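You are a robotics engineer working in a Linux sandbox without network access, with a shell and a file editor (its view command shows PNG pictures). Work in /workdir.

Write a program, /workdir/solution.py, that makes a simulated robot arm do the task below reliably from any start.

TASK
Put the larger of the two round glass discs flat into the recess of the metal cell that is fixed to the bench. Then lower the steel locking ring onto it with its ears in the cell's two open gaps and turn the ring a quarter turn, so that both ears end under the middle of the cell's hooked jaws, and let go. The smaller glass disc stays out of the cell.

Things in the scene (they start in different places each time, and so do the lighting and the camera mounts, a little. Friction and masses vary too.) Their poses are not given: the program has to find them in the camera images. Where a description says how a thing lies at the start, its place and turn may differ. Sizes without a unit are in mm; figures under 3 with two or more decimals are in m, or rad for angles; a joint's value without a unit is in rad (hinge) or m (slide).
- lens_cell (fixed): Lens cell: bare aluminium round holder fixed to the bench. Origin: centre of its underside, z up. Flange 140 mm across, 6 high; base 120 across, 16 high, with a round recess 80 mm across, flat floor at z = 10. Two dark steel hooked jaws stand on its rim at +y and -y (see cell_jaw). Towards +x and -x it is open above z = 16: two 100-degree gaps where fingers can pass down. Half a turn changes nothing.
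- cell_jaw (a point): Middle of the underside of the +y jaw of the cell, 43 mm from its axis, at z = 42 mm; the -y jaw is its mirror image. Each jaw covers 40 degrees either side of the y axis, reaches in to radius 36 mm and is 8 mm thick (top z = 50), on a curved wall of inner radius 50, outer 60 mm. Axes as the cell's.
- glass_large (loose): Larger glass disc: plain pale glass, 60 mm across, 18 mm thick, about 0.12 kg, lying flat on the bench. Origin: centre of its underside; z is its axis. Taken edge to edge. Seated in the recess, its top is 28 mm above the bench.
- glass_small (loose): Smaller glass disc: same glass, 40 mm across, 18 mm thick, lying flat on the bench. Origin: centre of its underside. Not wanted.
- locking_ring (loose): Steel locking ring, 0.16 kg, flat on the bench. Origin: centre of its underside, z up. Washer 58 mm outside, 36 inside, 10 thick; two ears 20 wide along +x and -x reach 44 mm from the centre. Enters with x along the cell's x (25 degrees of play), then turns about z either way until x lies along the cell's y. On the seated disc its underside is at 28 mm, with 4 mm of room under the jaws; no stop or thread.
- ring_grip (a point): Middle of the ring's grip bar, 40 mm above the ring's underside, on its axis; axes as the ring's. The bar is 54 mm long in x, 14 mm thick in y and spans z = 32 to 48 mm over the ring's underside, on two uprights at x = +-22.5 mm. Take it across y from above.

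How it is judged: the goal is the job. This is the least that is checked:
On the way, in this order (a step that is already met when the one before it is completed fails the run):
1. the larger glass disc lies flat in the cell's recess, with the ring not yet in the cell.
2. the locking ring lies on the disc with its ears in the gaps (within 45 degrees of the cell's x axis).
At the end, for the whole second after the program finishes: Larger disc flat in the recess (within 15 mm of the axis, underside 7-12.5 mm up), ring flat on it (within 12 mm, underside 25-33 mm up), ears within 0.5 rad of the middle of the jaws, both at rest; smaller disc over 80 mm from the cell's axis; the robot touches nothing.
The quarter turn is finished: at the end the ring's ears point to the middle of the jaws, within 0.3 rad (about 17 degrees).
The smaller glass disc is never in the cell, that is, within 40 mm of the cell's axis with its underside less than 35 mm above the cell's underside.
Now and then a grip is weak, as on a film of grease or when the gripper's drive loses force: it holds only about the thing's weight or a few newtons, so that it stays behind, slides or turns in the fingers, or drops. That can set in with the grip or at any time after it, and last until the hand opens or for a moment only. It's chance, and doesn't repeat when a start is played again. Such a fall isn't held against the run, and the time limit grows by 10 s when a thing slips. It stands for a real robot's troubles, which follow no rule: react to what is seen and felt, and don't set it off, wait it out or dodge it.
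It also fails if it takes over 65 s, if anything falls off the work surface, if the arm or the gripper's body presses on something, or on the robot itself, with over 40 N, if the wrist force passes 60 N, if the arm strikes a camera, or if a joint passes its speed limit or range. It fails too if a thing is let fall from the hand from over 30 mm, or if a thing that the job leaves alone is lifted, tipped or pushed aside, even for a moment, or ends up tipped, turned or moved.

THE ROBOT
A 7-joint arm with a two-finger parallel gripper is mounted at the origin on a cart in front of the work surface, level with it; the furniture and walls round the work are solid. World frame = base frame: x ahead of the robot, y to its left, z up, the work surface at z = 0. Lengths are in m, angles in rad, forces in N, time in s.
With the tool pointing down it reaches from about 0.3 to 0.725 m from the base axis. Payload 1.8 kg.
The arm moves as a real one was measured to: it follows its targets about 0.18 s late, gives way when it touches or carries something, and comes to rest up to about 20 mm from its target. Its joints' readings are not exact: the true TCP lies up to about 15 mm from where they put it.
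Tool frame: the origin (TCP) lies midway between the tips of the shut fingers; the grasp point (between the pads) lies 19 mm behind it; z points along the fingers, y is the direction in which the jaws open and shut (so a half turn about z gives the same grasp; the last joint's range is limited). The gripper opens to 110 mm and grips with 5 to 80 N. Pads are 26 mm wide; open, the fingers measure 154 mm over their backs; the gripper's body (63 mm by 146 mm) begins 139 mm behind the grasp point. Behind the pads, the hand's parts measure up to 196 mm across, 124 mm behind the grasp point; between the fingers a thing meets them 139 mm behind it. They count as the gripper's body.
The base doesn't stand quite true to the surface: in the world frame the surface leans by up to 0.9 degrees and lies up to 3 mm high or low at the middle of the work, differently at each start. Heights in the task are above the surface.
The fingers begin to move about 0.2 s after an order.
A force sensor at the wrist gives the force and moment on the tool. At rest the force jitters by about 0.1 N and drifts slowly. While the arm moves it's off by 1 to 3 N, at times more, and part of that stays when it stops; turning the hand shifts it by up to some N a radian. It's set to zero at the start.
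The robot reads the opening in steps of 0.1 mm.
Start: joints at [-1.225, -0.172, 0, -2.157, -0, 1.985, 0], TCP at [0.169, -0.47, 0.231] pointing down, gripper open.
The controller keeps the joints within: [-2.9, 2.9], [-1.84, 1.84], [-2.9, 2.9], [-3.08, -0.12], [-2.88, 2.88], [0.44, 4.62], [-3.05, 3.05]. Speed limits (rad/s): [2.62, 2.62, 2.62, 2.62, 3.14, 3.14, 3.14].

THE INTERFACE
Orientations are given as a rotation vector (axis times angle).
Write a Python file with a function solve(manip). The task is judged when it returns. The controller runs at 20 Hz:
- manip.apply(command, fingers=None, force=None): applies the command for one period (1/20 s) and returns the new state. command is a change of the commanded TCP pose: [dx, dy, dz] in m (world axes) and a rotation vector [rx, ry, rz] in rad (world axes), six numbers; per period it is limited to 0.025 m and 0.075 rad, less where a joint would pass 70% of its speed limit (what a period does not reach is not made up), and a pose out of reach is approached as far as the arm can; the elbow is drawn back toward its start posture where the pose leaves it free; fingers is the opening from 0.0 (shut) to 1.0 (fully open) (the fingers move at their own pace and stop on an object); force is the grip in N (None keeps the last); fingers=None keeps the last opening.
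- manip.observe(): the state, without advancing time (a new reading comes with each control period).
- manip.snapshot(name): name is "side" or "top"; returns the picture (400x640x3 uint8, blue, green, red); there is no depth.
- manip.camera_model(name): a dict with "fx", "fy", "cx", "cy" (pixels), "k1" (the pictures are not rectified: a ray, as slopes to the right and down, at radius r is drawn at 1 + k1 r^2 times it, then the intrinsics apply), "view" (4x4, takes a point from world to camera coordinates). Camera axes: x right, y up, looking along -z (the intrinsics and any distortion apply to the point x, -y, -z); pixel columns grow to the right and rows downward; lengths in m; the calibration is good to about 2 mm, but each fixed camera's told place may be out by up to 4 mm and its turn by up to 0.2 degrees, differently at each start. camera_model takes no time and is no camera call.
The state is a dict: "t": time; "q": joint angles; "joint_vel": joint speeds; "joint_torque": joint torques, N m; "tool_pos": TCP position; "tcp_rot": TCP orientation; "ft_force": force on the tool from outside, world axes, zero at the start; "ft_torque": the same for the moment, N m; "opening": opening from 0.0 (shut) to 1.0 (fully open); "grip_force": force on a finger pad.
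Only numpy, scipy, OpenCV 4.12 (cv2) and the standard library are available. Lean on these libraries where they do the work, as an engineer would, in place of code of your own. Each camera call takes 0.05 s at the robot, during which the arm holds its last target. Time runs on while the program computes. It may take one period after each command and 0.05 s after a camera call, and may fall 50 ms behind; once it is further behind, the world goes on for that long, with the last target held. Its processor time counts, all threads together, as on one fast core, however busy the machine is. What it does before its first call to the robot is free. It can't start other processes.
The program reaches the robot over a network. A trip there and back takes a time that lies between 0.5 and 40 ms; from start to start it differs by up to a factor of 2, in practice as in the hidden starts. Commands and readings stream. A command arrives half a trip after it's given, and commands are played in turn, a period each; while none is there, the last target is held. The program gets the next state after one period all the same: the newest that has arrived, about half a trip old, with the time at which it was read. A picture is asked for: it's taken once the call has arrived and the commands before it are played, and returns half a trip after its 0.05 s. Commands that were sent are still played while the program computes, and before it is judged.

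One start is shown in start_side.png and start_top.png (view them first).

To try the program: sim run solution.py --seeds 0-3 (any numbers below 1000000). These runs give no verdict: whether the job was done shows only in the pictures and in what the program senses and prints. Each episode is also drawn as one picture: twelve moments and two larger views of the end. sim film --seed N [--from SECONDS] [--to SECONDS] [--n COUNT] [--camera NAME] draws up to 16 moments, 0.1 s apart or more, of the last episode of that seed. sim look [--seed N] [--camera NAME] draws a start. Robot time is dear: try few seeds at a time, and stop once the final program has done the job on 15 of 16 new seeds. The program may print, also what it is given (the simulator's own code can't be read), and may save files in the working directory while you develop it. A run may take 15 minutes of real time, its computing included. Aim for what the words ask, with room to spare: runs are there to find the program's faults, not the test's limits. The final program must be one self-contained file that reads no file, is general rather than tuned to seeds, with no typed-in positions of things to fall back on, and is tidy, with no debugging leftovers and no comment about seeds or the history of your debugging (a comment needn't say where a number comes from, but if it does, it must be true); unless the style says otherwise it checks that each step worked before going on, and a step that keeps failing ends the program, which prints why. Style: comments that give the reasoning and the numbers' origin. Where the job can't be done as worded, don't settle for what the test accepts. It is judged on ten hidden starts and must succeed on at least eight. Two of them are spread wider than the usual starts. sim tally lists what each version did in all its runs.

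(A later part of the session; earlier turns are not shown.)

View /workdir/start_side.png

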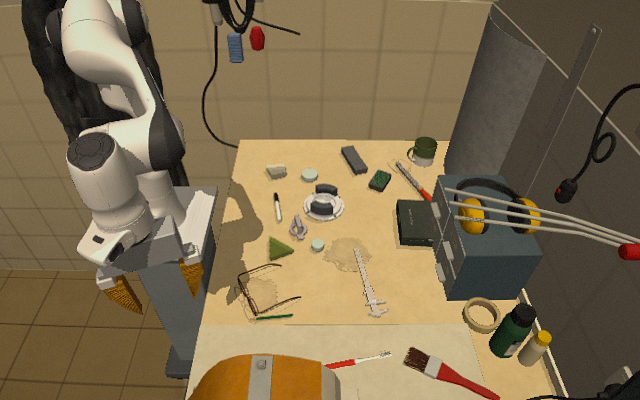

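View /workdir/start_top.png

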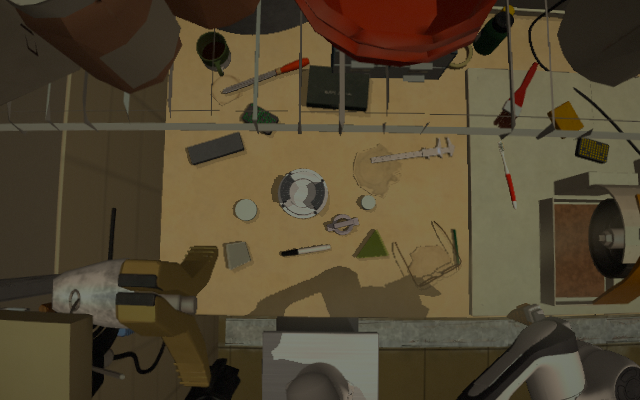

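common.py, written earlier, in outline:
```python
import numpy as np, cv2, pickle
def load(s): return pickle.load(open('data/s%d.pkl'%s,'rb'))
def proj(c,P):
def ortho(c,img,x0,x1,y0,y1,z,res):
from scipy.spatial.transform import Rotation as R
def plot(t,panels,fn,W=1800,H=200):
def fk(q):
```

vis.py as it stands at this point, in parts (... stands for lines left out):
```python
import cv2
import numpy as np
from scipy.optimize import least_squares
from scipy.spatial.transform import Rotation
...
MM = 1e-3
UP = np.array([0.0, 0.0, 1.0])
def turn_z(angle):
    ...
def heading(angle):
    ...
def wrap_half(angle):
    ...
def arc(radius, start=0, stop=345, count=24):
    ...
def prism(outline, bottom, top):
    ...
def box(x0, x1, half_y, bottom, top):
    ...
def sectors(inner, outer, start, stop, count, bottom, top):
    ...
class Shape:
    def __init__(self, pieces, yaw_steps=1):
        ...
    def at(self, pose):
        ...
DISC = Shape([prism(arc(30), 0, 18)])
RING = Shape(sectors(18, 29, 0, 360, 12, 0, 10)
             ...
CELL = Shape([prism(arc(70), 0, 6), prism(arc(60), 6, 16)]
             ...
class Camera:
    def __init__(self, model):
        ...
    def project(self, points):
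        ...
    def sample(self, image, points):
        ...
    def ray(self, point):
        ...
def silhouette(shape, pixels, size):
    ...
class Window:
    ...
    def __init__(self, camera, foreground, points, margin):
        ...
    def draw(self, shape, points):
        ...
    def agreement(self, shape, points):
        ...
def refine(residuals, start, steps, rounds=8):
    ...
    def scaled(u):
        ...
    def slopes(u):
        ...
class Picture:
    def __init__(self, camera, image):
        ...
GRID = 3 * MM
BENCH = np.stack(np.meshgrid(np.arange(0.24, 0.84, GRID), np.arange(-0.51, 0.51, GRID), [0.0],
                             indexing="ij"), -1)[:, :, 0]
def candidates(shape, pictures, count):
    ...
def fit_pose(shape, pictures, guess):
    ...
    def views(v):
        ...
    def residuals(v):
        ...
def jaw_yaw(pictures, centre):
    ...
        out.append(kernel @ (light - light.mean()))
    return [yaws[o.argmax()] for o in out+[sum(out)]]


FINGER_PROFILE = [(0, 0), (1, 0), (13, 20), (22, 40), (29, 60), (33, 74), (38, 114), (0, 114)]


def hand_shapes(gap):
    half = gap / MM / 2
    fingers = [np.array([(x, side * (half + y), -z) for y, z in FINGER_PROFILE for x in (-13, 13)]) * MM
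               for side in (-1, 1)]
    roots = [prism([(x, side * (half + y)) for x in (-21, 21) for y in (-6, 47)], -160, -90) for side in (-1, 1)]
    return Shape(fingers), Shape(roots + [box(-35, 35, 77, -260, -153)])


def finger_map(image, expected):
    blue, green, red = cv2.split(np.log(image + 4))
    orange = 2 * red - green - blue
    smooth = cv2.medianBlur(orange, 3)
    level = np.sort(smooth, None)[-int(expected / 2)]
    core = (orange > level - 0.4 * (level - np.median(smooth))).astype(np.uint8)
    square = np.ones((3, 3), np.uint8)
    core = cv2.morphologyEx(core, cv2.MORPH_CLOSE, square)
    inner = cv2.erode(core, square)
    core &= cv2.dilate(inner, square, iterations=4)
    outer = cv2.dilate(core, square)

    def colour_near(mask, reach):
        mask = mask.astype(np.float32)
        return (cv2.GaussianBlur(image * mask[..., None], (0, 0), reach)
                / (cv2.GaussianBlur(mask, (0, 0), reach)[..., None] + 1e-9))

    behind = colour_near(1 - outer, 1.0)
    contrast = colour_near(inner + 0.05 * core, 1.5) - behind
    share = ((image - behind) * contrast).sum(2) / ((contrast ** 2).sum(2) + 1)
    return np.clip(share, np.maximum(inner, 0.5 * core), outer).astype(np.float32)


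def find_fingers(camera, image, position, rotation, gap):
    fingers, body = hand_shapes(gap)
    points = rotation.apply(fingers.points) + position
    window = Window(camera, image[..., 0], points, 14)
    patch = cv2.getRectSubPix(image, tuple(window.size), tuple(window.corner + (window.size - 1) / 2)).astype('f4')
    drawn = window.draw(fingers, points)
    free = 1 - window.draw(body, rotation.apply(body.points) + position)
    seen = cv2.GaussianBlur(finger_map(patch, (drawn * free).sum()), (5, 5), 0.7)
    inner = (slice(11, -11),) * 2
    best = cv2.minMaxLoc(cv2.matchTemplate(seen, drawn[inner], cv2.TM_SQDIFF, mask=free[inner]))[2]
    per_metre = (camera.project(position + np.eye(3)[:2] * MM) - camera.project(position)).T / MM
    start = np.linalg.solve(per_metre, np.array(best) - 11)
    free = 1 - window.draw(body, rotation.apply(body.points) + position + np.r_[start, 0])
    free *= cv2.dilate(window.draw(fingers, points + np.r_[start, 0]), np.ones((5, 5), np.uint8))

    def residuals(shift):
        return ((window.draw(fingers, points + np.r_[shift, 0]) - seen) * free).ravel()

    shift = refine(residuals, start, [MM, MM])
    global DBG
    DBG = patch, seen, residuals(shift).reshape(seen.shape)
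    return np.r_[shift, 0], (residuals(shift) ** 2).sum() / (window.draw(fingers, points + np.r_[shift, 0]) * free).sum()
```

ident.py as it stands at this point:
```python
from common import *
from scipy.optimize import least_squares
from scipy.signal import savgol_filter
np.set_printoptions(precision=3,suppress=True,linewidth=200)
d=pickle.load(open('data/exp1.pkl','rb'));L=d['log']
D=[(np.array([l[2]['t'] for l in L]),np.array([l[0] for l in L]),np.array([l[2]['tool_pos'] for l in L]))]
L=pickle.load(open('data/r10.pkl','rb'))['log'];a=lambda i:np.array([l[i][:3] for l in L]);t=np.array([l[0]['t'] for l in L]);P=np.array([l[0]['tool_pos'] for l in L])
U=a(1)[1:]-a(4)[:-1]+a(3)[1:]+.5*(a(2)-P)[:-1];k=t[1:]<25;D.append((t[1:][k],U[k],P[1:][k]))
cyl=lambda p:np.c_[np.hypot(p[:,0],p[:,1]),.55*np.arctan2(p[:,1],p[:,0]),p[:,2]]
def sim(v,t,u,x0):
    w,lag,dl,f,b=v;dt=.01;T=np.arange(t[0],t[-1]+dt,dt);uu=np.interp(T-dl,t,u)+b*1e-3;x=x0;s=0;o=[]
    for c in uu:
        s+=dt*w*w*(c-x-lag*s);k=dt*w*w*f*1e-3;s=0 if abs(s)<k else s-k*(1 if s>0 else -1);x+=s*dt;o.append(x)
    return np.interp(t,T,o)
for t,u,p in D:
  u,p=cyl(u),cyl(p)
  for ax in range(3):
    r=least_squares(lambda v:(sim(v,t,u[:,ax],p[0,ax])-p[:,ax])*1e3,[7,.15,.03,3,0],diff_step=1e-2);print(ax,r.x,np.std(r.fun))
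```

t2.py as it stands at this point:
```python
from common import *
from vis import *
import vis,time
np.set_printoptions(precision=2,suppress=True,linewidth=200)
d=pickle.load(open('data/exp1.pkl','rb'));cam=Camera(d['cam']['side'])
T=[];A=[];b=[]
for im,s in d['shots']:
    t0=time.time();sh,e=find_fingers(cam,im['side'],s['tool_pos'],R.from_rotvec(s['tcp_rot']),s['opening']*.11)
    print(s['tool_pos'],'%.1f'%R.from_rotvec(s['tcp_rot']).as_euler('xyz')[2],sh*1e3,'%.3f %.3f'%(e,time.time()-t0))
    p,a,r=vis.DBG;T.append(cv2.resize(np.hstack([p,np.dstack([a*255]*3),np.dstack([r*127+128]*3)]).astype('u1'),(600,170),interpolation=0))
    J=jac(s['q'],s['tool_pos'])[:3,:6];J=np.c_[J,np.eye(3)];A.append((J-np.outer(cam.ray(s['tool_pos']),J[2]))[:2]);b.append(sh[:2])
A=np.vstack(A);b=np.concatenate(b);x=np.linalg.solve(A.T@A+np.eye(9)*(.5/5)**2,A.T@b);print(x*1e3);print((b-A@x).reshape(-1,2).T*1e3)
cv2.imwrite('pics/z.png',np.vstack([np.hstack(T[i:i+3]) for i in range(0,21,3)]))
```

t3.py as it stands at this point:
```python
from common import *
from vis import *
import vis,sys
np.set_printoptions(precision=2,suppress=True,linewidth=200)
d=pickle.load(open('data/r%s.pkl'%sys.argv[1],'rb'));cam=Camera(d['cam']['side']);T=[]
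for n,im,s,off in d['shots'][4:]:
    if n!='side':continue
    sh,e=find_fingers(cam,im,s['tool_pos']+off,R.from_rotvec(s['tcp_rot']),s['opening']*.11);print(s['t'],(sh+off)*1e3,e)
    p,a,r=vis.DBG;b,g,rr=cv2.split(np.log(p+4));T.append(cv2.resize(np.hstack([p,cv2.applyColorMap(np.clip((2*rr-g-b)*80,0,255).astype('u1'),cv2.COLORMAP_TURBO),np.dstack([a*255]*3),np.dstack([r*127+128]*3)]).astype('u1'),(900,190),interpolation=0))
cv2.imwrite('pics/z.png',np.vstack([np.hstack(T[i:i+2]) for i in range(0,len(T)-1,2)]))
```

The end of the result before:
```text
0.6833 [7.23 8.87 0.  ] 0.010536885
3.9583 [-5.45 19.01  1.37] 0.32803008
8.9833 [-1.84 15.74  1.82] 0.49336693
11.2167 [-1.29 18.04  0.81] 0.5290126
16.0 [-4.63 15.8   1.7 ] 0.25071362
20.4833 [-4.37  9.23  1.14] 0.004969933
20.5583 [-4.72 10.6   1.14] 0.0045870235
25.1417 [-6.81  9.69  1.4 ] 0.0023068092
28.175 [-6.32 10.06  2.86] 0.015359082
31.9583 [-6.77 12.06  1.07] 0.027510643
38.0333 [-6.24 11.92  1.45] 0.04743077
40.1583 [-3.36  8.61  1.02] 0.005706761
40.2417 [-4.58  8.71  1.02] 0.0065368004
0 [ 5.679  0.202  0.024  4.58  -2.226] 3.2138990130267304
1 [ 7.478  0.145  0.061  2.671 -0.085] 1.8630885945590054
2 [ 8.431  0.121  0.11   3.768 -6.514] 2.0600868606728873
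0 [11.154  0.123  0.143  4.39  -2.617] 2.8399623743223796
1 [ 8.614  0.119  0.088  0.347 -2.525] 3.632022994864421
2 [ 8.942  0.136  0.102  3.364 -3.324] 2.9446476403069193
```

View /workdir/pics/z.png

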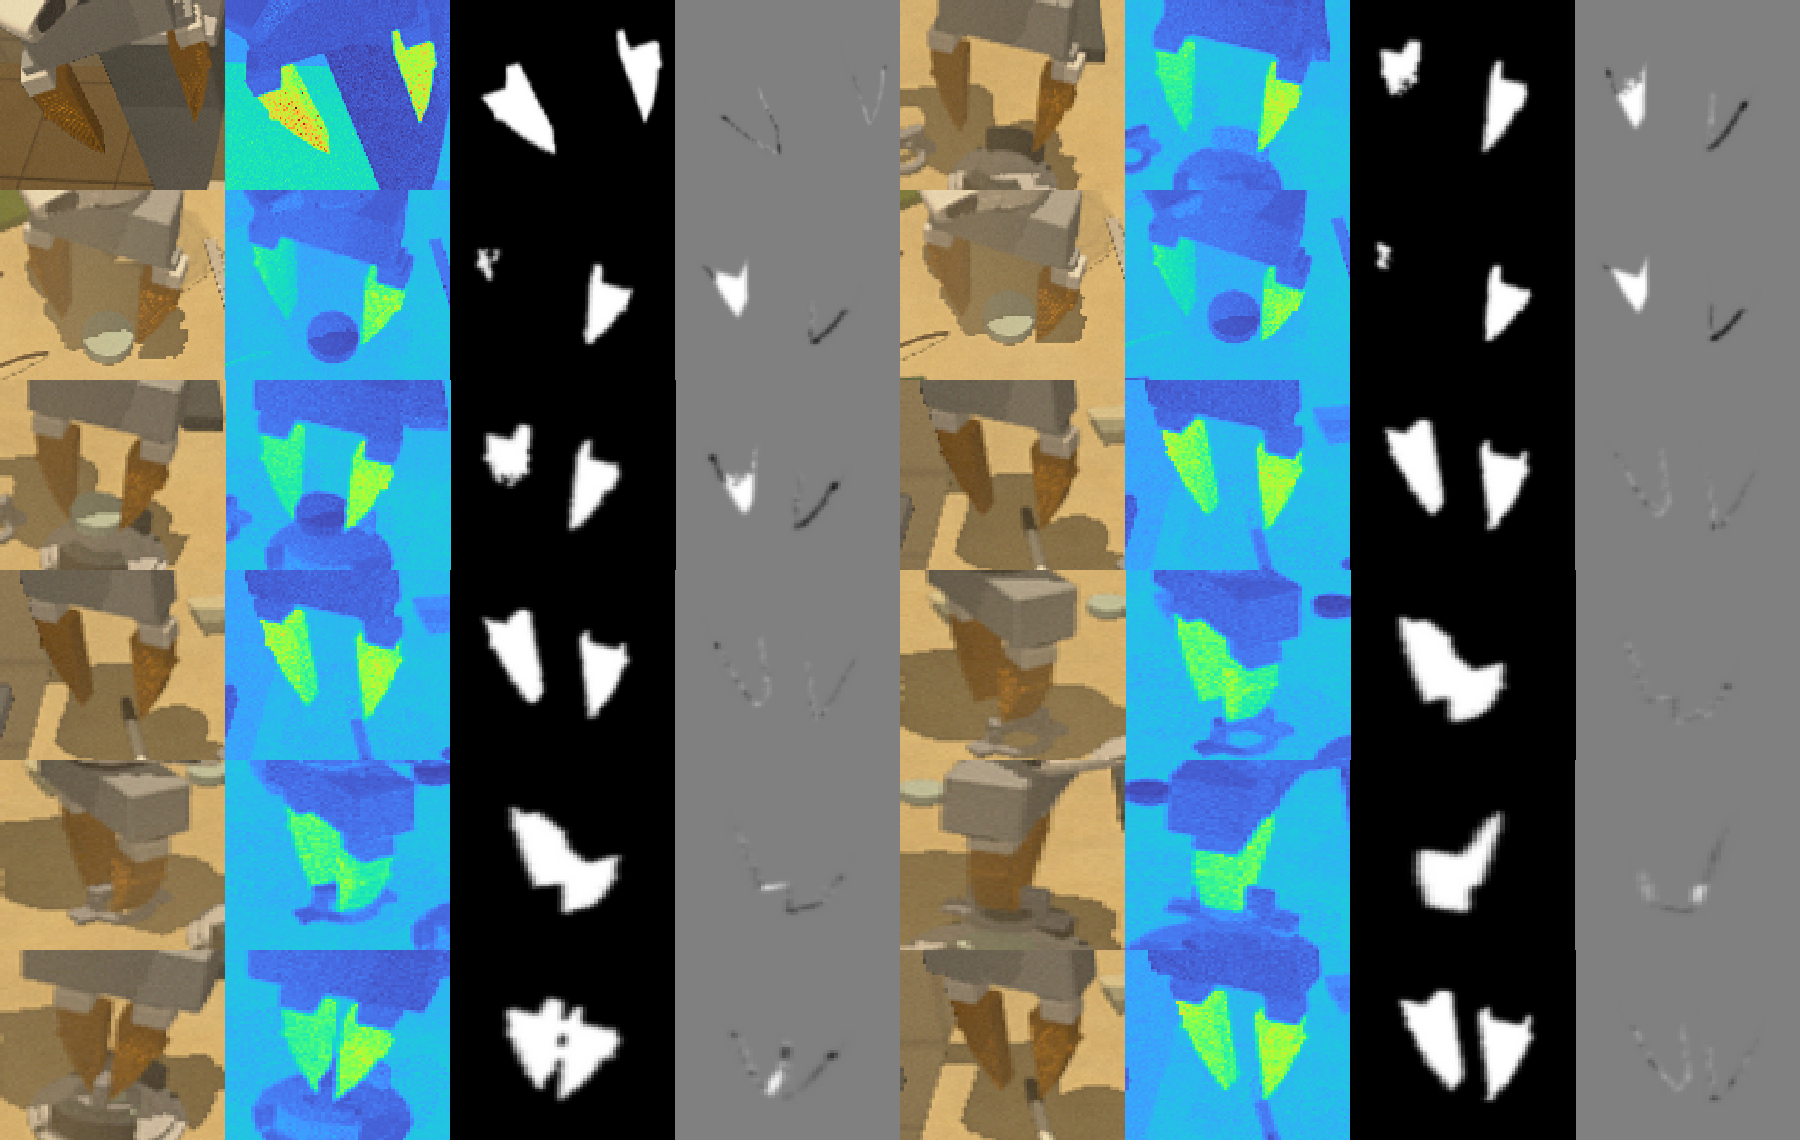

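```bash
cd /workdir; python3 - <<'E'
s=open('vis.py').read()
s=s[:s.index('def finger_map')]+'''def orangeness(colours):
    return np.log(colours + 4) @ np.float32([-1, -1, 2])


def find_fingers(camera, image, position, rotation, gap):
    image = image.astype(np.float32)
    fingers, body = hand_shapes(gap)
    points = rotation.apply(fingers.points) + position
    window = Window(camera, orangeness(image), points, 14)
    drawn = window.draw(fingers, points)
    free = window.draw(body, rotation.apply(body.points) + position) < 0.1

    inside = drawn * free
    band = (cv2.dilate(drawn, np.ones((5, 5), np.uint8)) - drawn) * free
    kernel = (inside / inside.sum() - band / band.sum())[11:-11, 11:-11]
    shift = np.array(cv2.minMaxLoc(cv2.matchTemplate(window.seen, kernel, cv2.TM_CCORR))[3]) - 11.0

    rows, columns = np.nonzero(free & (np.abs(drawn - 0.5) < 0.25))
    slope = np.stack(np.gradient(drawn)[::-1], -1)[rows, columns]
    steepness = np.linalg.norm(slope, axis=1, keepdims=True) + 1e-6
    normals = -slope / steepness
    edge = np.c_[columns, rows] + normals * (drawn[rows, columns, None] - 0.5) / steepness
    lines = edge[:, None] + normals[:, None] * np.linspace(-2, 2, 9)[:, None]
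    ends = cv2.remap(drawn, lines[:, [0, -1]].astype(np.float32), None, cv2.INTER_LINEAR)
    clean = ends[:, 0] - ends[:, 1] > 0.85
    lines, normals = lines[clean] + window.corner, normals[clean]
    for _ in range(3):
        colours = cv2.remap(image, (lines + shift).astype(np.float32), None, cv2.INTER_LINEAR)
        contrast = colours[:, :1] - colours[:, -1:]
        share = ((colours - colours[:, -1:]) * contrast).sum(2) / ((contrast ** 2).sum(2) + 1)
        outward = 0.5 * np.clip(share, 0, 1).sum(1) - 2.25
        usable = orangeness(colours[:, 0]) - orangeness(colours[:, -1]) > 0.2
        if usable.sum() < 12:
            return None
        terms = np.c_[normals, np.ones(len(normals))][usable]
        fit = least_squares(lambda v: terms @ v - outward[usable], np.zeros(3), lambda v: terms.copy(),
                            loss="cauchy", f_scale=0.25)
        shift += fit.x[:2]
    agreeing = normals[usable][np.abs(fit.fun) < 0.5]
    per_metre = (camera.project(position + np.eye(3)[:2] * MM) - camera.project(position)).T / MM
    return np.r_[np.linalg.solve(per_metre, shift), 0], np.array([len(agreeing) / len(normals), np.linalg.eigvalsh(agreeing.T @ agreeing)[0], fit.x[2]])
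'''
open('vis.py','w').write(s)
E
cat > t3.py <<'E'
from common import *
from vis import *
import vis,sys,time
np.set_printoptions(precision=2,suppress=True,linewidth=200)
d=pickle.load(open('data/r10.pkl','rb'));cam=Camera(d['cam']['side']);T=[]
for n,im,s,off in d['shots'][4:]:
    if n!='side':continue
    sh,e=find_fingers(cam,im,s['tool_pos'],R.from_rotvec(s['tcp_rot']),s['opening']*.11);print(s['t'],(sh)*1e3,e)
d=pickle.load(open('data/exp1.pkl','rb'));cam=Camera(d['cam']['side'])
for im,s in d['shots']:
    t0=time.time();sh,e=find_fingers(cam,im['side'],s['tool_pos'],R.from_rotvec(s['tcp_rot']),s['opening']*.11)
    print(s['tool_pos'],'%.1f'%R.from_rotvec(s['tcp_rot']).as_euler('xyz')[2],sh*1e3,e,'%.3f'%(time.time()-t0))
E
python3 t3.py
cat > tune.py <<'E'
import numpy as np, itertools
G=np.array(list(itertools.product([1.5,2,2.5,3,3.5],[0,.15,.3],[0,.04,.08],[0,3,6],[0,.5,1],[0,2e-3])))
Ki,Kp,Kd,Ks,FF,FR=G.T;tot=0;ov=0;n=0
for w,lag,dl,f in[(8.5,.125,2,3.5),(7.5,.145,2,1.5),(8.6,.12,2,.5),(6,.2,1,4.6),(10,.125,3,4.4)]:
  for dist,T,b in[(.3,1.25,3),(.3,1.25,-3),(.05,.6,2),(.05,.6,-2),(.004,.2,0)]:
    x=np.zeros(len(G));v=x*0;tr=x*0;ep=x*0;xp=x*0;U=[x*0]*5;last=x*0;o=x*0
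    ref=lambda t:dist*(lambda u:u**3*(10-15*u+6*u*u))(np.clip(t/T,0,1))
    for k in range(int((T+3)*20)):
        t=k*.05;ex=ref(t-.22);e=ex-x;a=(ref(t)-2*ref(t-.05)+ref(t-.1))/.0025
        ex=np.mean([ref(t-d) for d in(.15,.2,.25,.3)])
        calm=1/(1+((ref(t)-ex)/.025)**2);stuck=np.abs(x-xp)<.1e-3
        tr+=.05*calm*(Ki*e+Ks*stuck*np.clip(e,-.002,.002))
        U.append(ref(t)+tr+Kp*e+Kd*(e-ep)/.05+FF*.007*a+FR*np.tanh((ref(t)-ref(t-.05))/.0005));ep=e;xp=x.copy()
        for j in range(5):
            c=U[-dl-(j<3)]+b*1e-3*min(1,t/T);v+=.01*w*w*(c-x-lag*v);v=np.sign(v)*np.maximum(abs(v)-.01*w*w*f*1e-3,0);x=x+v*.01
        last=np.where(abs(x-dist)>.0015,t-T,last);o=np.maximum(o,x-dist)
    tot=tot+last;ov=ov+o;n+=1
for i in np.argsort(tot)[:12]:print(G[i],tot[i]/n,ov[i]/n*1e3)
print()
for i in [i for i in np.argsort(tot) if FF[i]==0 and FR[i]==0][:6]:print(G[i],tot[i]/n,ov[i]/n*1e3)
E
python3 tune.py
```

View /workdir/pics/film_34_10.png

```text
0.6833 [ 6.64 10.41  0.  ] [ 0.88 24.52  0.05]
3.9583 [-5.84 12.96  0.  ] [ 0.92 16.45 -0.08]
8.9833 [-1.83 13.75  0.  ] [ 0.89 18.92  0.09]
11.2167 [-3.4  13.06  0.  ] [ 0.71 13.21  0.48]
16.0 [-5.5  10.16  0.  ] [ 0.87 12.    0.02]
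20.4833 [-4.49 10.7   0.  ] [ 0.91 17.84 -0.04]
20.5583 [-4.84 11.3   0.  ] [ 0.9  18.21 -0.04]
25.1417 [-6.89 11.37  0.  ] [ 0.95 16.01  0.03]
28.175 [-6.45 11.95  0.  ] [0.71 9.56 0.07]
31.9583 [-6.33 10.66  0.  ] [ 0.8  10.57 -0.07]
38.0333 [-5.51 14.13  0.  ] [0.84 9.73 0.16]
40.1583 [-3.48  9.91  0.  ] [ 0.91 16.73 -0.12]
40.2417 [-4.58  9.51  0.  ] [ 0.81 12.57 -0.15]
[ 0.17 -0.47  0.23] -1.2 [9.1  1.06 0.  ] [ 0.88 23.32  0.01] 0.009
[ 0.41 -0.3   0.2 ] -1.6 [3.53 2.67 0.  ] [ 1.   20.15 -0.09] 0.009
[ 0.42 -0.29  0.2 ] -0.8 [3.42 2.77 0.  ] [ 0.93 20.32 -0.16] 0.008
[ 0.42 -0.29  0.2 ] -0.0 [1.4  8.88 0.  ] [0.67 2.98 0.19] 0.009
[ 0.42 -0.29  0.2 ] 0.8 [3.84 2.06 0.  ] [ 0.94 23.64 -0.22] 0.009
[ 0.42 -0.29  0.2 ] 1.6 [3.53 3.1  0.  ] [ 1.   22.76 -0.09] 0.008
[ 0.42 -0.3   0.09] 1.6 [1.77 2.49 0.  ] [ 0.96 18.52  0.01] 0.009
[ 0.6  -0.3   0.08] 0.8 [1.03 2.62 0.  ] [ 0.87 17.05 -0.11] 0.008
[0.6  0.   0.08] 0.0 [-5.07 -8.98  0.  ] [ 0.65  5.83 -0.36] 0.007
[0.6  0.3  0.08] -0.8 [-7.01 -7.53  0.  ] [ 0.88 12.08 -0.17] 0.006
[0.42 0.3  0.08] -1.6 [ -5.03 -11.54   0.  ] [ 0.96  9.5  -0.34] 0.007
[ 0.42 -0.    0.08] -1.6 [-2.86 -1.96  0.  ] [ 0.85  9.47 -0.12] 0.007
[ 0.55 -0.    0.08] -1.6 [-3.37 -0.31  0.  ] [ 0.92 10.31 -0.01] 0.006
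[ 0.57 -0.    0.08] -1.6 [-3.4  -1.86  0.  ] [ 0.92 12.15 -0.14] 0.007
[ 0.56 -0.    0.08] -1.6 [-3.22 -1.97  0.  ] [ 0.97 13.26 -0.2 ] 0.006
[0.55 0.02 0.08] -1.6 [-3.51 -0.97  0.  ] [ 0.98 13.31 -0.09] 0.006
[0.56 0.   0.08] -1.6 [-3.36 -1.33  0.  ] [ 1.   13.31 -0.14] 0.007
[0.55 0.   0.1 ] -1.6 [-3.01 -1.8   0.  ] [ 0.96 13.33 -0.16] 0.007
[0.55 0.   0.09] -1.6 [-3.32 -0.77  0.  ] [ 0.94 12.61 -0.12] 0.006
[0.55 0.   0.09] -0.0 [-4.19 -1.93  0.  ] [ 0.83  7.97 -0.09] 0.006
[0.55 0.   0.09] 1.6 [-3.03 -0.89  0.  ] [ 0.92 11.62 -0.11] 0.007
[0.68 0.   0.08] 1.6 [-4.07 -2.61  0.  ] [ 0.94 13.84 -0.27] 0.006
[2.5e+00 3.0e-01 8.0e-02 6.0e+00 5.0e-01 2.0e-03] 0.428 2.6073513299536377
[1.5e+00 3.0e-01 8.0e-02 6.0e+00 1.0e+00 2.0e-03] 0.43 1.7426751445760114
[2.   0.3  0.08 6.   0.   0.  ] 0.4500000000000001 2.9680304957640664
[2.e+00 3.e-01 8.e-02 6.e+00 5.e-01 2.e-03] 0.458 2.408544867057664
[3.e+00 3.e-01 8.e-02 6.e+00 5.e-01 2.e-03] 0.46 2.808388919238242
[1.5e+00 0.0e+00 8.0e-02 6.0e+00 5.0e-01 2.0e-03] 0.4600000000000001 1.9664237641852642
[1.5  0.15 0.08 6.   0.   0.  ] 0.462 2.449775524806883
[1.5e+00 1.5e-01 8.0e-02 6.0e+00 5.0e-01 2.0e-03] 0.462 2.074683193445118
[1.5  0.3  0.08 6.   0.5  0.  ] 0.46399999999999997 2.028507988924713
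[1.5e+00 1.5e-01 8.0e-02 6.0e+00 1.0e+00 2.0e-03] 0.46400000000000013 1.5401486424462878
[2.5e+00 3.0e-01 8.0e-02 3.0e+00 5.0e-01 2.0e-03] 0.4660000000000001 2.560299653296347
[2.5e+00 1.5e-01 8.0e-02 6.0e+00 0.0e+00 2.0e-03] 0.468 3.3419023099955574

[2.   0.3  0.08 6.   0.   0.  ] 0.4500000000000001 2.9680304957640664
[1.5  0.15 0.08 6.   0.   0.  ] 0.462 2.449775524806883
[2.   0.3  0.08 3.   0.   0.  ] 0.49800000000000005 2.9349544581121467
[2.5  0.3  0.08 6.   0.   0.  ] 0.5020000000000001 3.2420055804108485
[3.   0.3  0.08 6.   0.   0.  ] 0.5020000000000001 3.49961163451122
[1.5  0.3  0.08 6.   0.   0.  ] 0.504 2.6887100989664035
```

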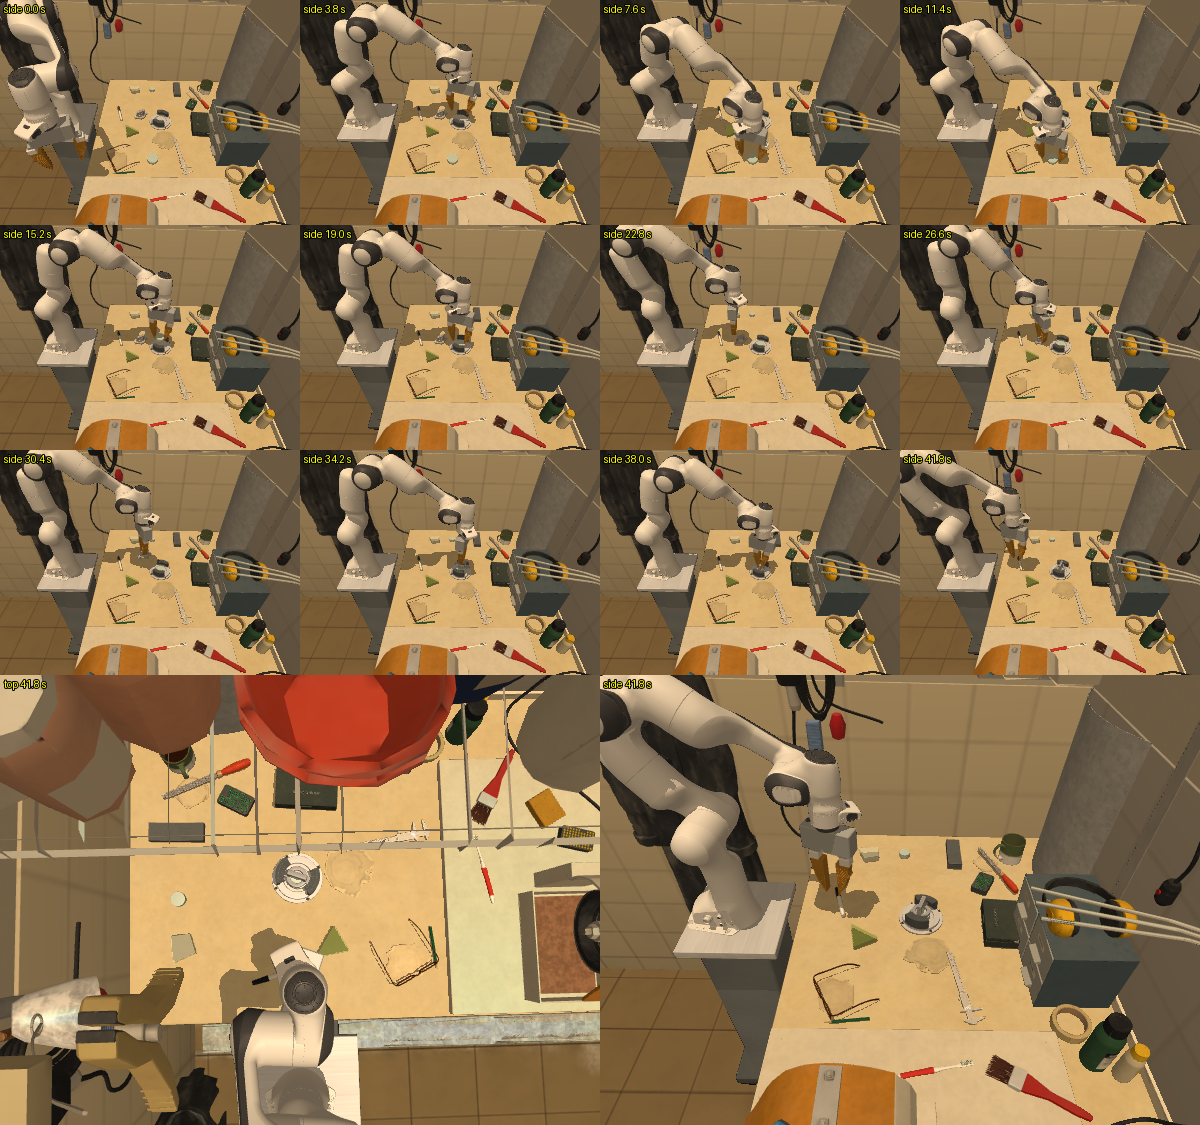

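```bash
cd /workdir; python3 - <<'E'
s=open('vis.py').read()
s=s[:s.index('def hand_shapes')]+'''def hand_shapes(gap):
    half = gap / MM / 2
    fingers = [np.array([(x, side * (half + y), -z) for y, z in FINGER_PROFILE for x in (-13, 13)]) * MM
               for side in (-1, 1)]
    mounts = [prism([(x, side * (half + y)) for x in (-17, 17) for y in (9, 43)], -160, -118) for side in (-1, 1)]
    return Shape(fingers), Shape(mounts + [box(-31.5, 31.5, 73, -260, -158)])


def dilate(image, size):
    return cv2.dilate(image, cv2.getStructuringElement(cv2.MORPH_ELLIPSE if size > 3 else cv2.MORPH_RECT, (size, size)))


def soften(core, image):
    inner, outer = 1 - dilate(1 - core, 3), dilate(core, 3)

    def colour_near(mask, reach):
        return (cv2.GaussianBlur(image * mask[..., None], (0, 0), reach)
                / (cv2.GaussianBlur(mask, (0, 0), reach)[..., None] + 1e-9))

    behind = colour_near(1 - outer, 1.0)
    contrast = colour_near(inner + 0.05 * core, 1.5) - behind
    share = ((image - behind) * contrast).sum(2) / ((contrast ** 2).sum(2) + 1)
    return np.clip(share, np.maximum(inner, 0.5 * core), outer)


def find_fingers(camera, image, position, rotation, gap):
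    fingers, body = hand_shapes(gap)
    points, body_points = (rotation.apply(shape.points) + position for shape in (fingers, body))
    window = Window(camera, image[..., 0], points, 14)
    patch = cv2.getRectSubPix(image, tuple(window.size), tuple(window.corner + (window.size - 1) / 2)).astype('f4')
    orange = np.log(patch + 4) @ np.float32([-1, -1, 2])
    smooth = cv2.medianBlur(orange, 3)
    inside = window.draw(fingers, points) * (1 - window.draw(body, body_points))
    band = dilate(inside, 5) - inside
    kernel = (inside / inside.sum() - band / band.sum())[11:-11, 11:-11]
    best = cv2.minMaxLoc(cv2.matchTemplate(smooth, kernel, cv2.TM_CCORR))[3]
    per_metre = (camera.project(position + np.eye(3)[:2] * MM) - camera.project(position)).T / MM
    start = np.linalg.solve(per_metre, np.array(best) - 11)

    drawn = window.draw(fingers, points + np.r_[start, 0])
    behind = np.percentile(smooth[dilate(drawn, 5) < 0.1], 80)
    core = orange - behind > np.maximum(0.45 * (dilate(smooth, 5) - behind), 0.14)
    seen = cv2.GaussianBlur(soften(core.astype(np.float32), patch), (5, 5), 0.7)
    weight = dilate(drawn, 5) * (1 - dilate(window.draw(body, body_points + np.r_[start, 0]), 5))

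    def residuals(shift):
        return ((window.draw(fingers, points + np.r_[shift, 0]) - seen) * weight).ravel()

    shift = refine(residuals, start, [MM, MM])
    global DBG
    DBG = patch, seen, residuals(shift).reshape(seen.shape)
    return np.r_[shift, 0], np.r_[(residuals(shift) ** 2).sum() / (drawn * weight).sum()*100, start*1e3]
'''
open('vis.py','w').write(s)
E
python3 t3.py
python3 - <<'E'
from common import *
d=pickle.load(open('data/r10.pkl','rb'));S=d['shots'];T=[[],[]]
for i in range(len(S)-3):
  if [x[0] for x in S[i:i+4]]==['side','side','top','top']:
    for k,n in enumerate(('side','top')):
        im=np.mean([S[i+2*k][1],S[i+2*k+1][1]],0)*(1+.6*k);c=proj(d['cam'][n],d['cell'][:3]+[0,0,.03]).round()
        T[k].append(cv2.resize(cv2.getRectSubPix(np.clip(im,0,255).astype('u1'),(61,61),tuple(c)),None,fx=8,fy=8,interpolation=cv2.INTER_CUBIC))
cv2.imwrite('pics/z.png',np.vstack([np.hstack(t) for t in T]))
E
```

View /workdir/pics/z.png

```text
0.6833 [7.33 7.98 0.  ] [ 1.72  5.   12.31]
3.9583 [-5.73 11.06  0.  ] [ 1.39 -5.7  13.38]
8.9833 [-2.11 11.59  0.  ] [ 1.6  -2.63 15.94]
11.2167 [-2.52 10.85  0.  ] [ 1.82 -2.7  16.06]
16.0 [-5.61  8.71  0.  ] [ 2.05 -5.91  8.85]
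20.4833 [-4.18  9.52  0.  ] [ 0.55 -4.63 13.44]
20.5583 [-4.67 10.06  0.  ] [ 0.77 -4.64 13.45]
25.1417 [-6.68 10.79  0.  ] [ 0.21 -6.95 14.04]
28.175 [-6.55 12.73  0.  ] [ 1.01 -7.16 18.74]
31.9583 [-6.43 13.03  0.  ] [ 1.88 -8.68 13.28]
38.0333 [-5.91 11.87  0.  ] [ 4.13 -5.8  13.27]
40.1583 [-3.26  9.23  0.  ] [ 0.6  -4.58 13.41]
40.2417 [-4.41  8.79  0.  ] [ 0.67 -4.59 13.43]
[ 0.17 -0.47  0.23] -1.2 [9.02 0.18 0.  ] [1.7  8.2  2.14] 0.014
[ 0.41 -0.3   0.2 ] -1.6 [3.32 1.96 0.  ] [1.06 2.35 3.01] 0.008
[ 0.42 -0.29  0.2 ] -0.8 [3.06 1.45 0.  ] [1.25 2.36 3.02] 0.006
[ 0.42 -0.29  0.2 ] -0.0 [3.14 0.78 0.  ] [0.77 2.36 3.02] 0.006
[ 0.42 -0.29  0.2 ] 0.8 [3.56 3.01 0.  ] [0.42 4.72 6.05] 0.009
[ 0.42 -0.29  0.2 ] 1.6 [3.34 2.12 0.  ] [1.   2.25 6.19] 0.006
[ 0.42 -0.3   0.09] 1.6 [2.1 1.4 0. ] [1.39 2.49 6.3 ] 0.005
[ 0.6  -0.3   0.08] 0.8 [1.01 1.98 0.  ] [1.09 2.94 3.06] 0.005
[0.6  0.   0.08] 0.0 [-2.94 -0.57  0.  ] [ 3.31 -3.16  0.21] 0.005
[0.6  0.3  0.08] -0.8 [-6.4  -6.12  0.  ] [ 0.72 -7.34  0.52] 0.006
[0.42 0.3  0.08] -1.6 [-4.86 -7.19  0.  ] [ 1.5  -3.68  0.28] 0.005
[ 0.42 -0.    0.08] -1.6 [-2.68 -2.2   0.  ] [ 1.29 -3.15  0.21] 0.005
[ 0.55 -0.    0.08] -1.6 [-2.59 -3.92  0.  ] [ 6.33 -3.14  0.2 ] 0.004
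[ 0.57 -0.    0.08] -1.6 [-3.25 -7.07  0.  ] [10.16 -3.14  0.2 ] 0.005
[ 0.56 -0.    0.08] -1.6 [-2.83 -5.87  0.  ] [ 9.5  -3.15  0.2 ] 0.006
[0.55 0.02 0.08] -1.6 [-3.67 -8.67  0.  ] [ 9.92 -3.18  0.21] 0.005
[0.56 0.   0.08] -1.6 [-3.16 -7.14  0.  ] [ 9.92 -3.16  0.21] 0.006
[0.55 0.   0.1 ] -1.6 [-3.45 -7.83  0.  ] [ 8.63 -3.12  0.2 ] 0.005
[0.55 0.   0.09] -1.6 [-2.72 -5.35  0.  ] [ 8.26 -3.14  0.2 ] 0.005
[0.55 0.   0.09] -0.0 [-3.72 -1.42  0.  ] [ 0.3  -3.14  0.2 ] 0.004
[0.55 0.   0.09] 1.6 [-2.37 -3.76  0.  ] [ 6.9  -3.15  0.21] 0.005
[0.68 0.   0.08] 1.6 [-3.47 -1.31  0.  ] [ 1.76 -3.16  0.2 ] 0.005
```

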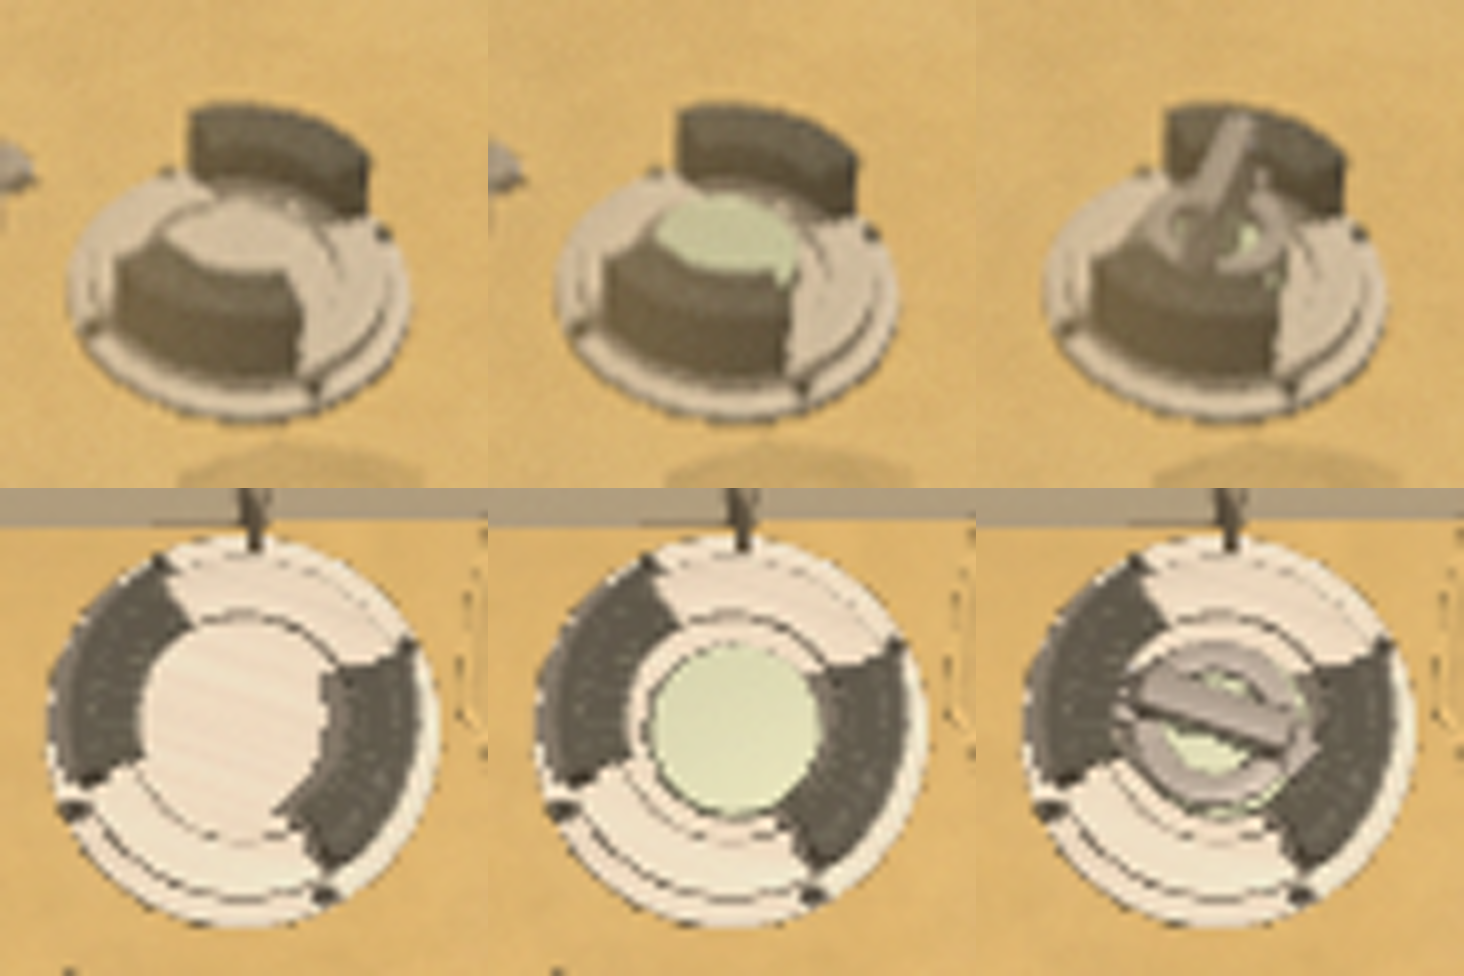

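```bash
cd /workdir; python3 - <<'E'
s=open('vis.py').read()
s=s.replace('''    orange = np.log(patch + 4) @ np.float32([-1, -1, 2])
''','''    bench = np.median(np.diff(np.log(camera.sample(image, BENCH[::8, ::8]) + np.float32(4))), (0, 1))
    yellower, redder = cv2.split(np.diff(np.log(patch + 4)) - bench)
    orange = np.minimum(yellower + np.minimum(redder, yellower), 4 * redder + 0.1)
''').replace('''    behind = np.percentile(smooth[dilate(drawn, 5) < 0.1], 80)
    core = orange - behind > np.maximum(0.45 * (dilate(smooth, 5) - behind), 0.14)
''','''    core = orange > np.maximum(0.35 * dilate(smooth, 5), 0.12)
''').replace("DBG = patch, seen,","DBG = patch, orange, seen,")
open('vis.py','w').write(s)
E
cat > t3.py <<'E'
from common import *
from vis import *
import vis,sys,time
np.set_printoptions(precision=2,suppress=True,linewidth=200)
T=[]
def f(im,s):
    sh,e=find_fingers(cam,im,s['tool_pos'],R.from_rotvec(s['tcp_rot']),s['opening']*.11);print(s['tool_pos'],sh*1e3,e)
    p,o,a,r=vis.DBG;T.append(cv2.resize(np.hstack([p,cv2.applyColorMap(np.clip((o+.3)*200,0,255).astype('u1'),cv2.COLORMAP_TURBO),np.dstack([a*255]*3),np.dstack([r*127+128]*3)]).astype('u1'),(640,140),interpolation=0))
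d=pickle.load(open('data/r10.pkl','rb'));cam=Camera(d['cam']['side'])
for n,im,s,off in d['shots'][4:]:
    if n=='side':f(im,s)
d=pickle.load(open('data/exp1.pkl','rb'));cam=Camera(d['cam']['side'])
for im,s in d['shots']:f(im['side'],s)
cv2.imwrite('pics/z.png',np.vstack([np.hstack(T[i:i+3]) for i in range(0,27,3)]))
E
python3 t3.py
```

View /workdir/pics/z.png

```text
[ 0.17 -0.47  0.23] [8.35 7.73 0.  ] [ 6.69  5.   12.31]
[ 0.58 -0.01  0.09] [-5.7  10.96  0.  ] [ 1.4  -5.7  13.38]
[ 0.52 -0.3   0.04] [-2.19 10.96  0.  ] [ 1.78 -2.63 15.94]
[ 0.52 -0.3   0.  ] [-2.65 10.38  0.  ] [ 1.77 -2.7  16.06]
[ 0.58 -0.02  0.08] [-5.61  8.51  0.  ] [ 2.11 -5.91  8.85]
[ 0.32 -0.02  0.12] [-4.21  9.35  0.  ] [ 0.59 -4.63 13.44]
[ 0.32 -0.01  0.12] [-4.73 10.25  0.  ] [ 0.93 -4.64 13.45]
[0.45 0.03 0.06] [-6.7  10.87  0.  ] [ 0.22 -6.95 14.04]
[0.46 0.03 0.02] [-6.51 12.66  0.  ] [ 1.03 -7.16 18.74]
[ 0.58 -0.02  0.1 ] [-6.46 12.7   0.  ] [ 1.83 -8.68 13.28]
[ 0.58 -0.02  0.05] [-5.95 11.93  0.  ] [ 4.35 -5.8  13.27]
[ 0.32 -0.02  0.12] [-3.23  8.64  0.  ] [ 0.63 -4.58 13.41]
[ 0.32 -0.02  0.12] [-4.45  8.83  0.  ] [ 0.56 -7.62 13.39]
[ 0.17 -0.47  0.23] [8.93 0.32 0.  ] [1.69 8.2  2.14]
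[ 0.41 -0.3   0.2 ] [3.34 1.81 0.  ] [0.96 2.24 6.16]
[ 0.42 -0.29  0.2 ] [3.13 1.09 0.  ] [0.95 2.25 6.19]
[ 0.42 -0.29  0.2 ] [3.75 0.02 0.  ] [1.95 2.36 3.02]
[ 0.42 -0.29  0.2 ] [3.48 3.03 0.  ] [0.95 4.72 6.05]
[ 0.42 -0.29  0.2 ] [3.33 2.11 0.  ] [1.06 2.25 6.19]
[ 0.42 -0.3   0.09] [1.68 1.4  0.  ] [ 1.4  -0.16  6.45]
[ 0.6  -0.3   0.08] [0.98 1.25 0.  ] [1.36 2.94 3.06]
[0.6  0.   0.08] [-3.36 -0.37  0.  ] [ 0.69 -3.16  0.21]
[0.6  0.3  0.08] [-6.45 -6.34  0.  ] [ 0.72 -7.34  0.52]
[0.42 0.3  0.08] [-4.92 -6.89  0.  ] [ 1.51 -3.68  0.28]
[ 0.42 -0.    0.08] [-2.66 -2.39  0.  ] [ 1.57 -3.15  0.21]
[ 0.55 -0.    0.08] [-3.07 -2.42  0.  ] [ 1.19 -3.14  0.2 ]
[ 0.57 -0.    0.08] [-3.16 -2.    0.  ] [ 1.04 -3.14  0.2 ]
[ 0.56 -0.    0.08] [-3.08 -2.04  0.  ] [ 1.17 -3.15  0.2 ]
[0.55 0.02 0.08] [-3.36 -2.34  0.  ] [ 1.26 -3.18  0.21]
[0.56 0.   0.08] [-3.15 -1.45  0.  ] [ 1.09 -3.16  0.21]
[0.55 0.   0.1 ] [-3.07 -1.51  0.  ] [ 1.06 -3.12  0.2 ]
[0.55 0.   0.09] [-3.06 -1.67  0.  ] [ 1.18 -3.14  0.2 ]
[0.55 0.   0.09] [-3.71 -1.41  0.  ] [ 0.29 -3.14  0.2 ]
[0.55 0.   0.09] [-3.01 -2.07  0.  ] [ 1.02 -2.93  4.77]
[0.68 0.   0.08] [-3.55 -1.39  0.  ] [ 1.62 -3.16  0.2 ]
```

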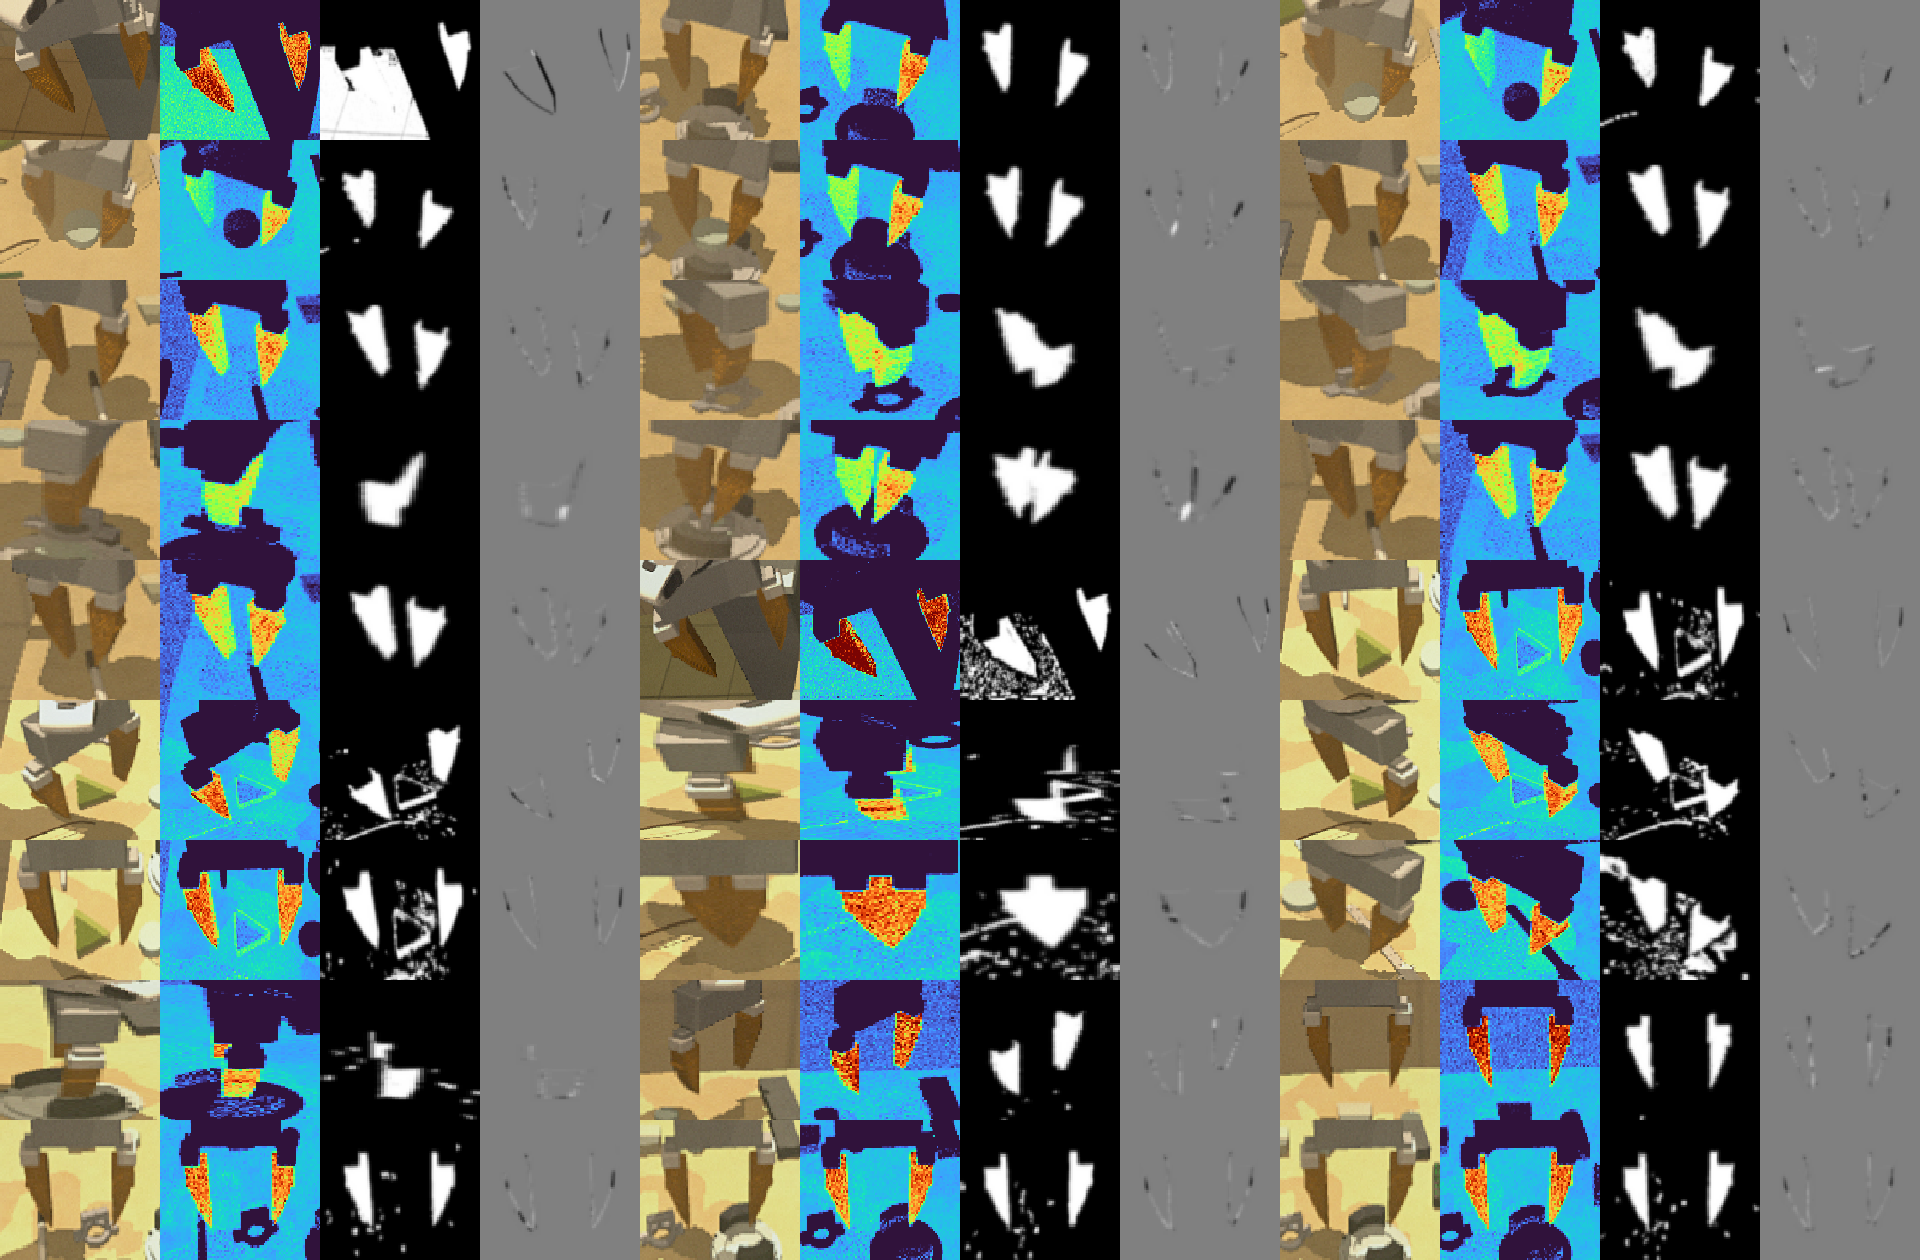

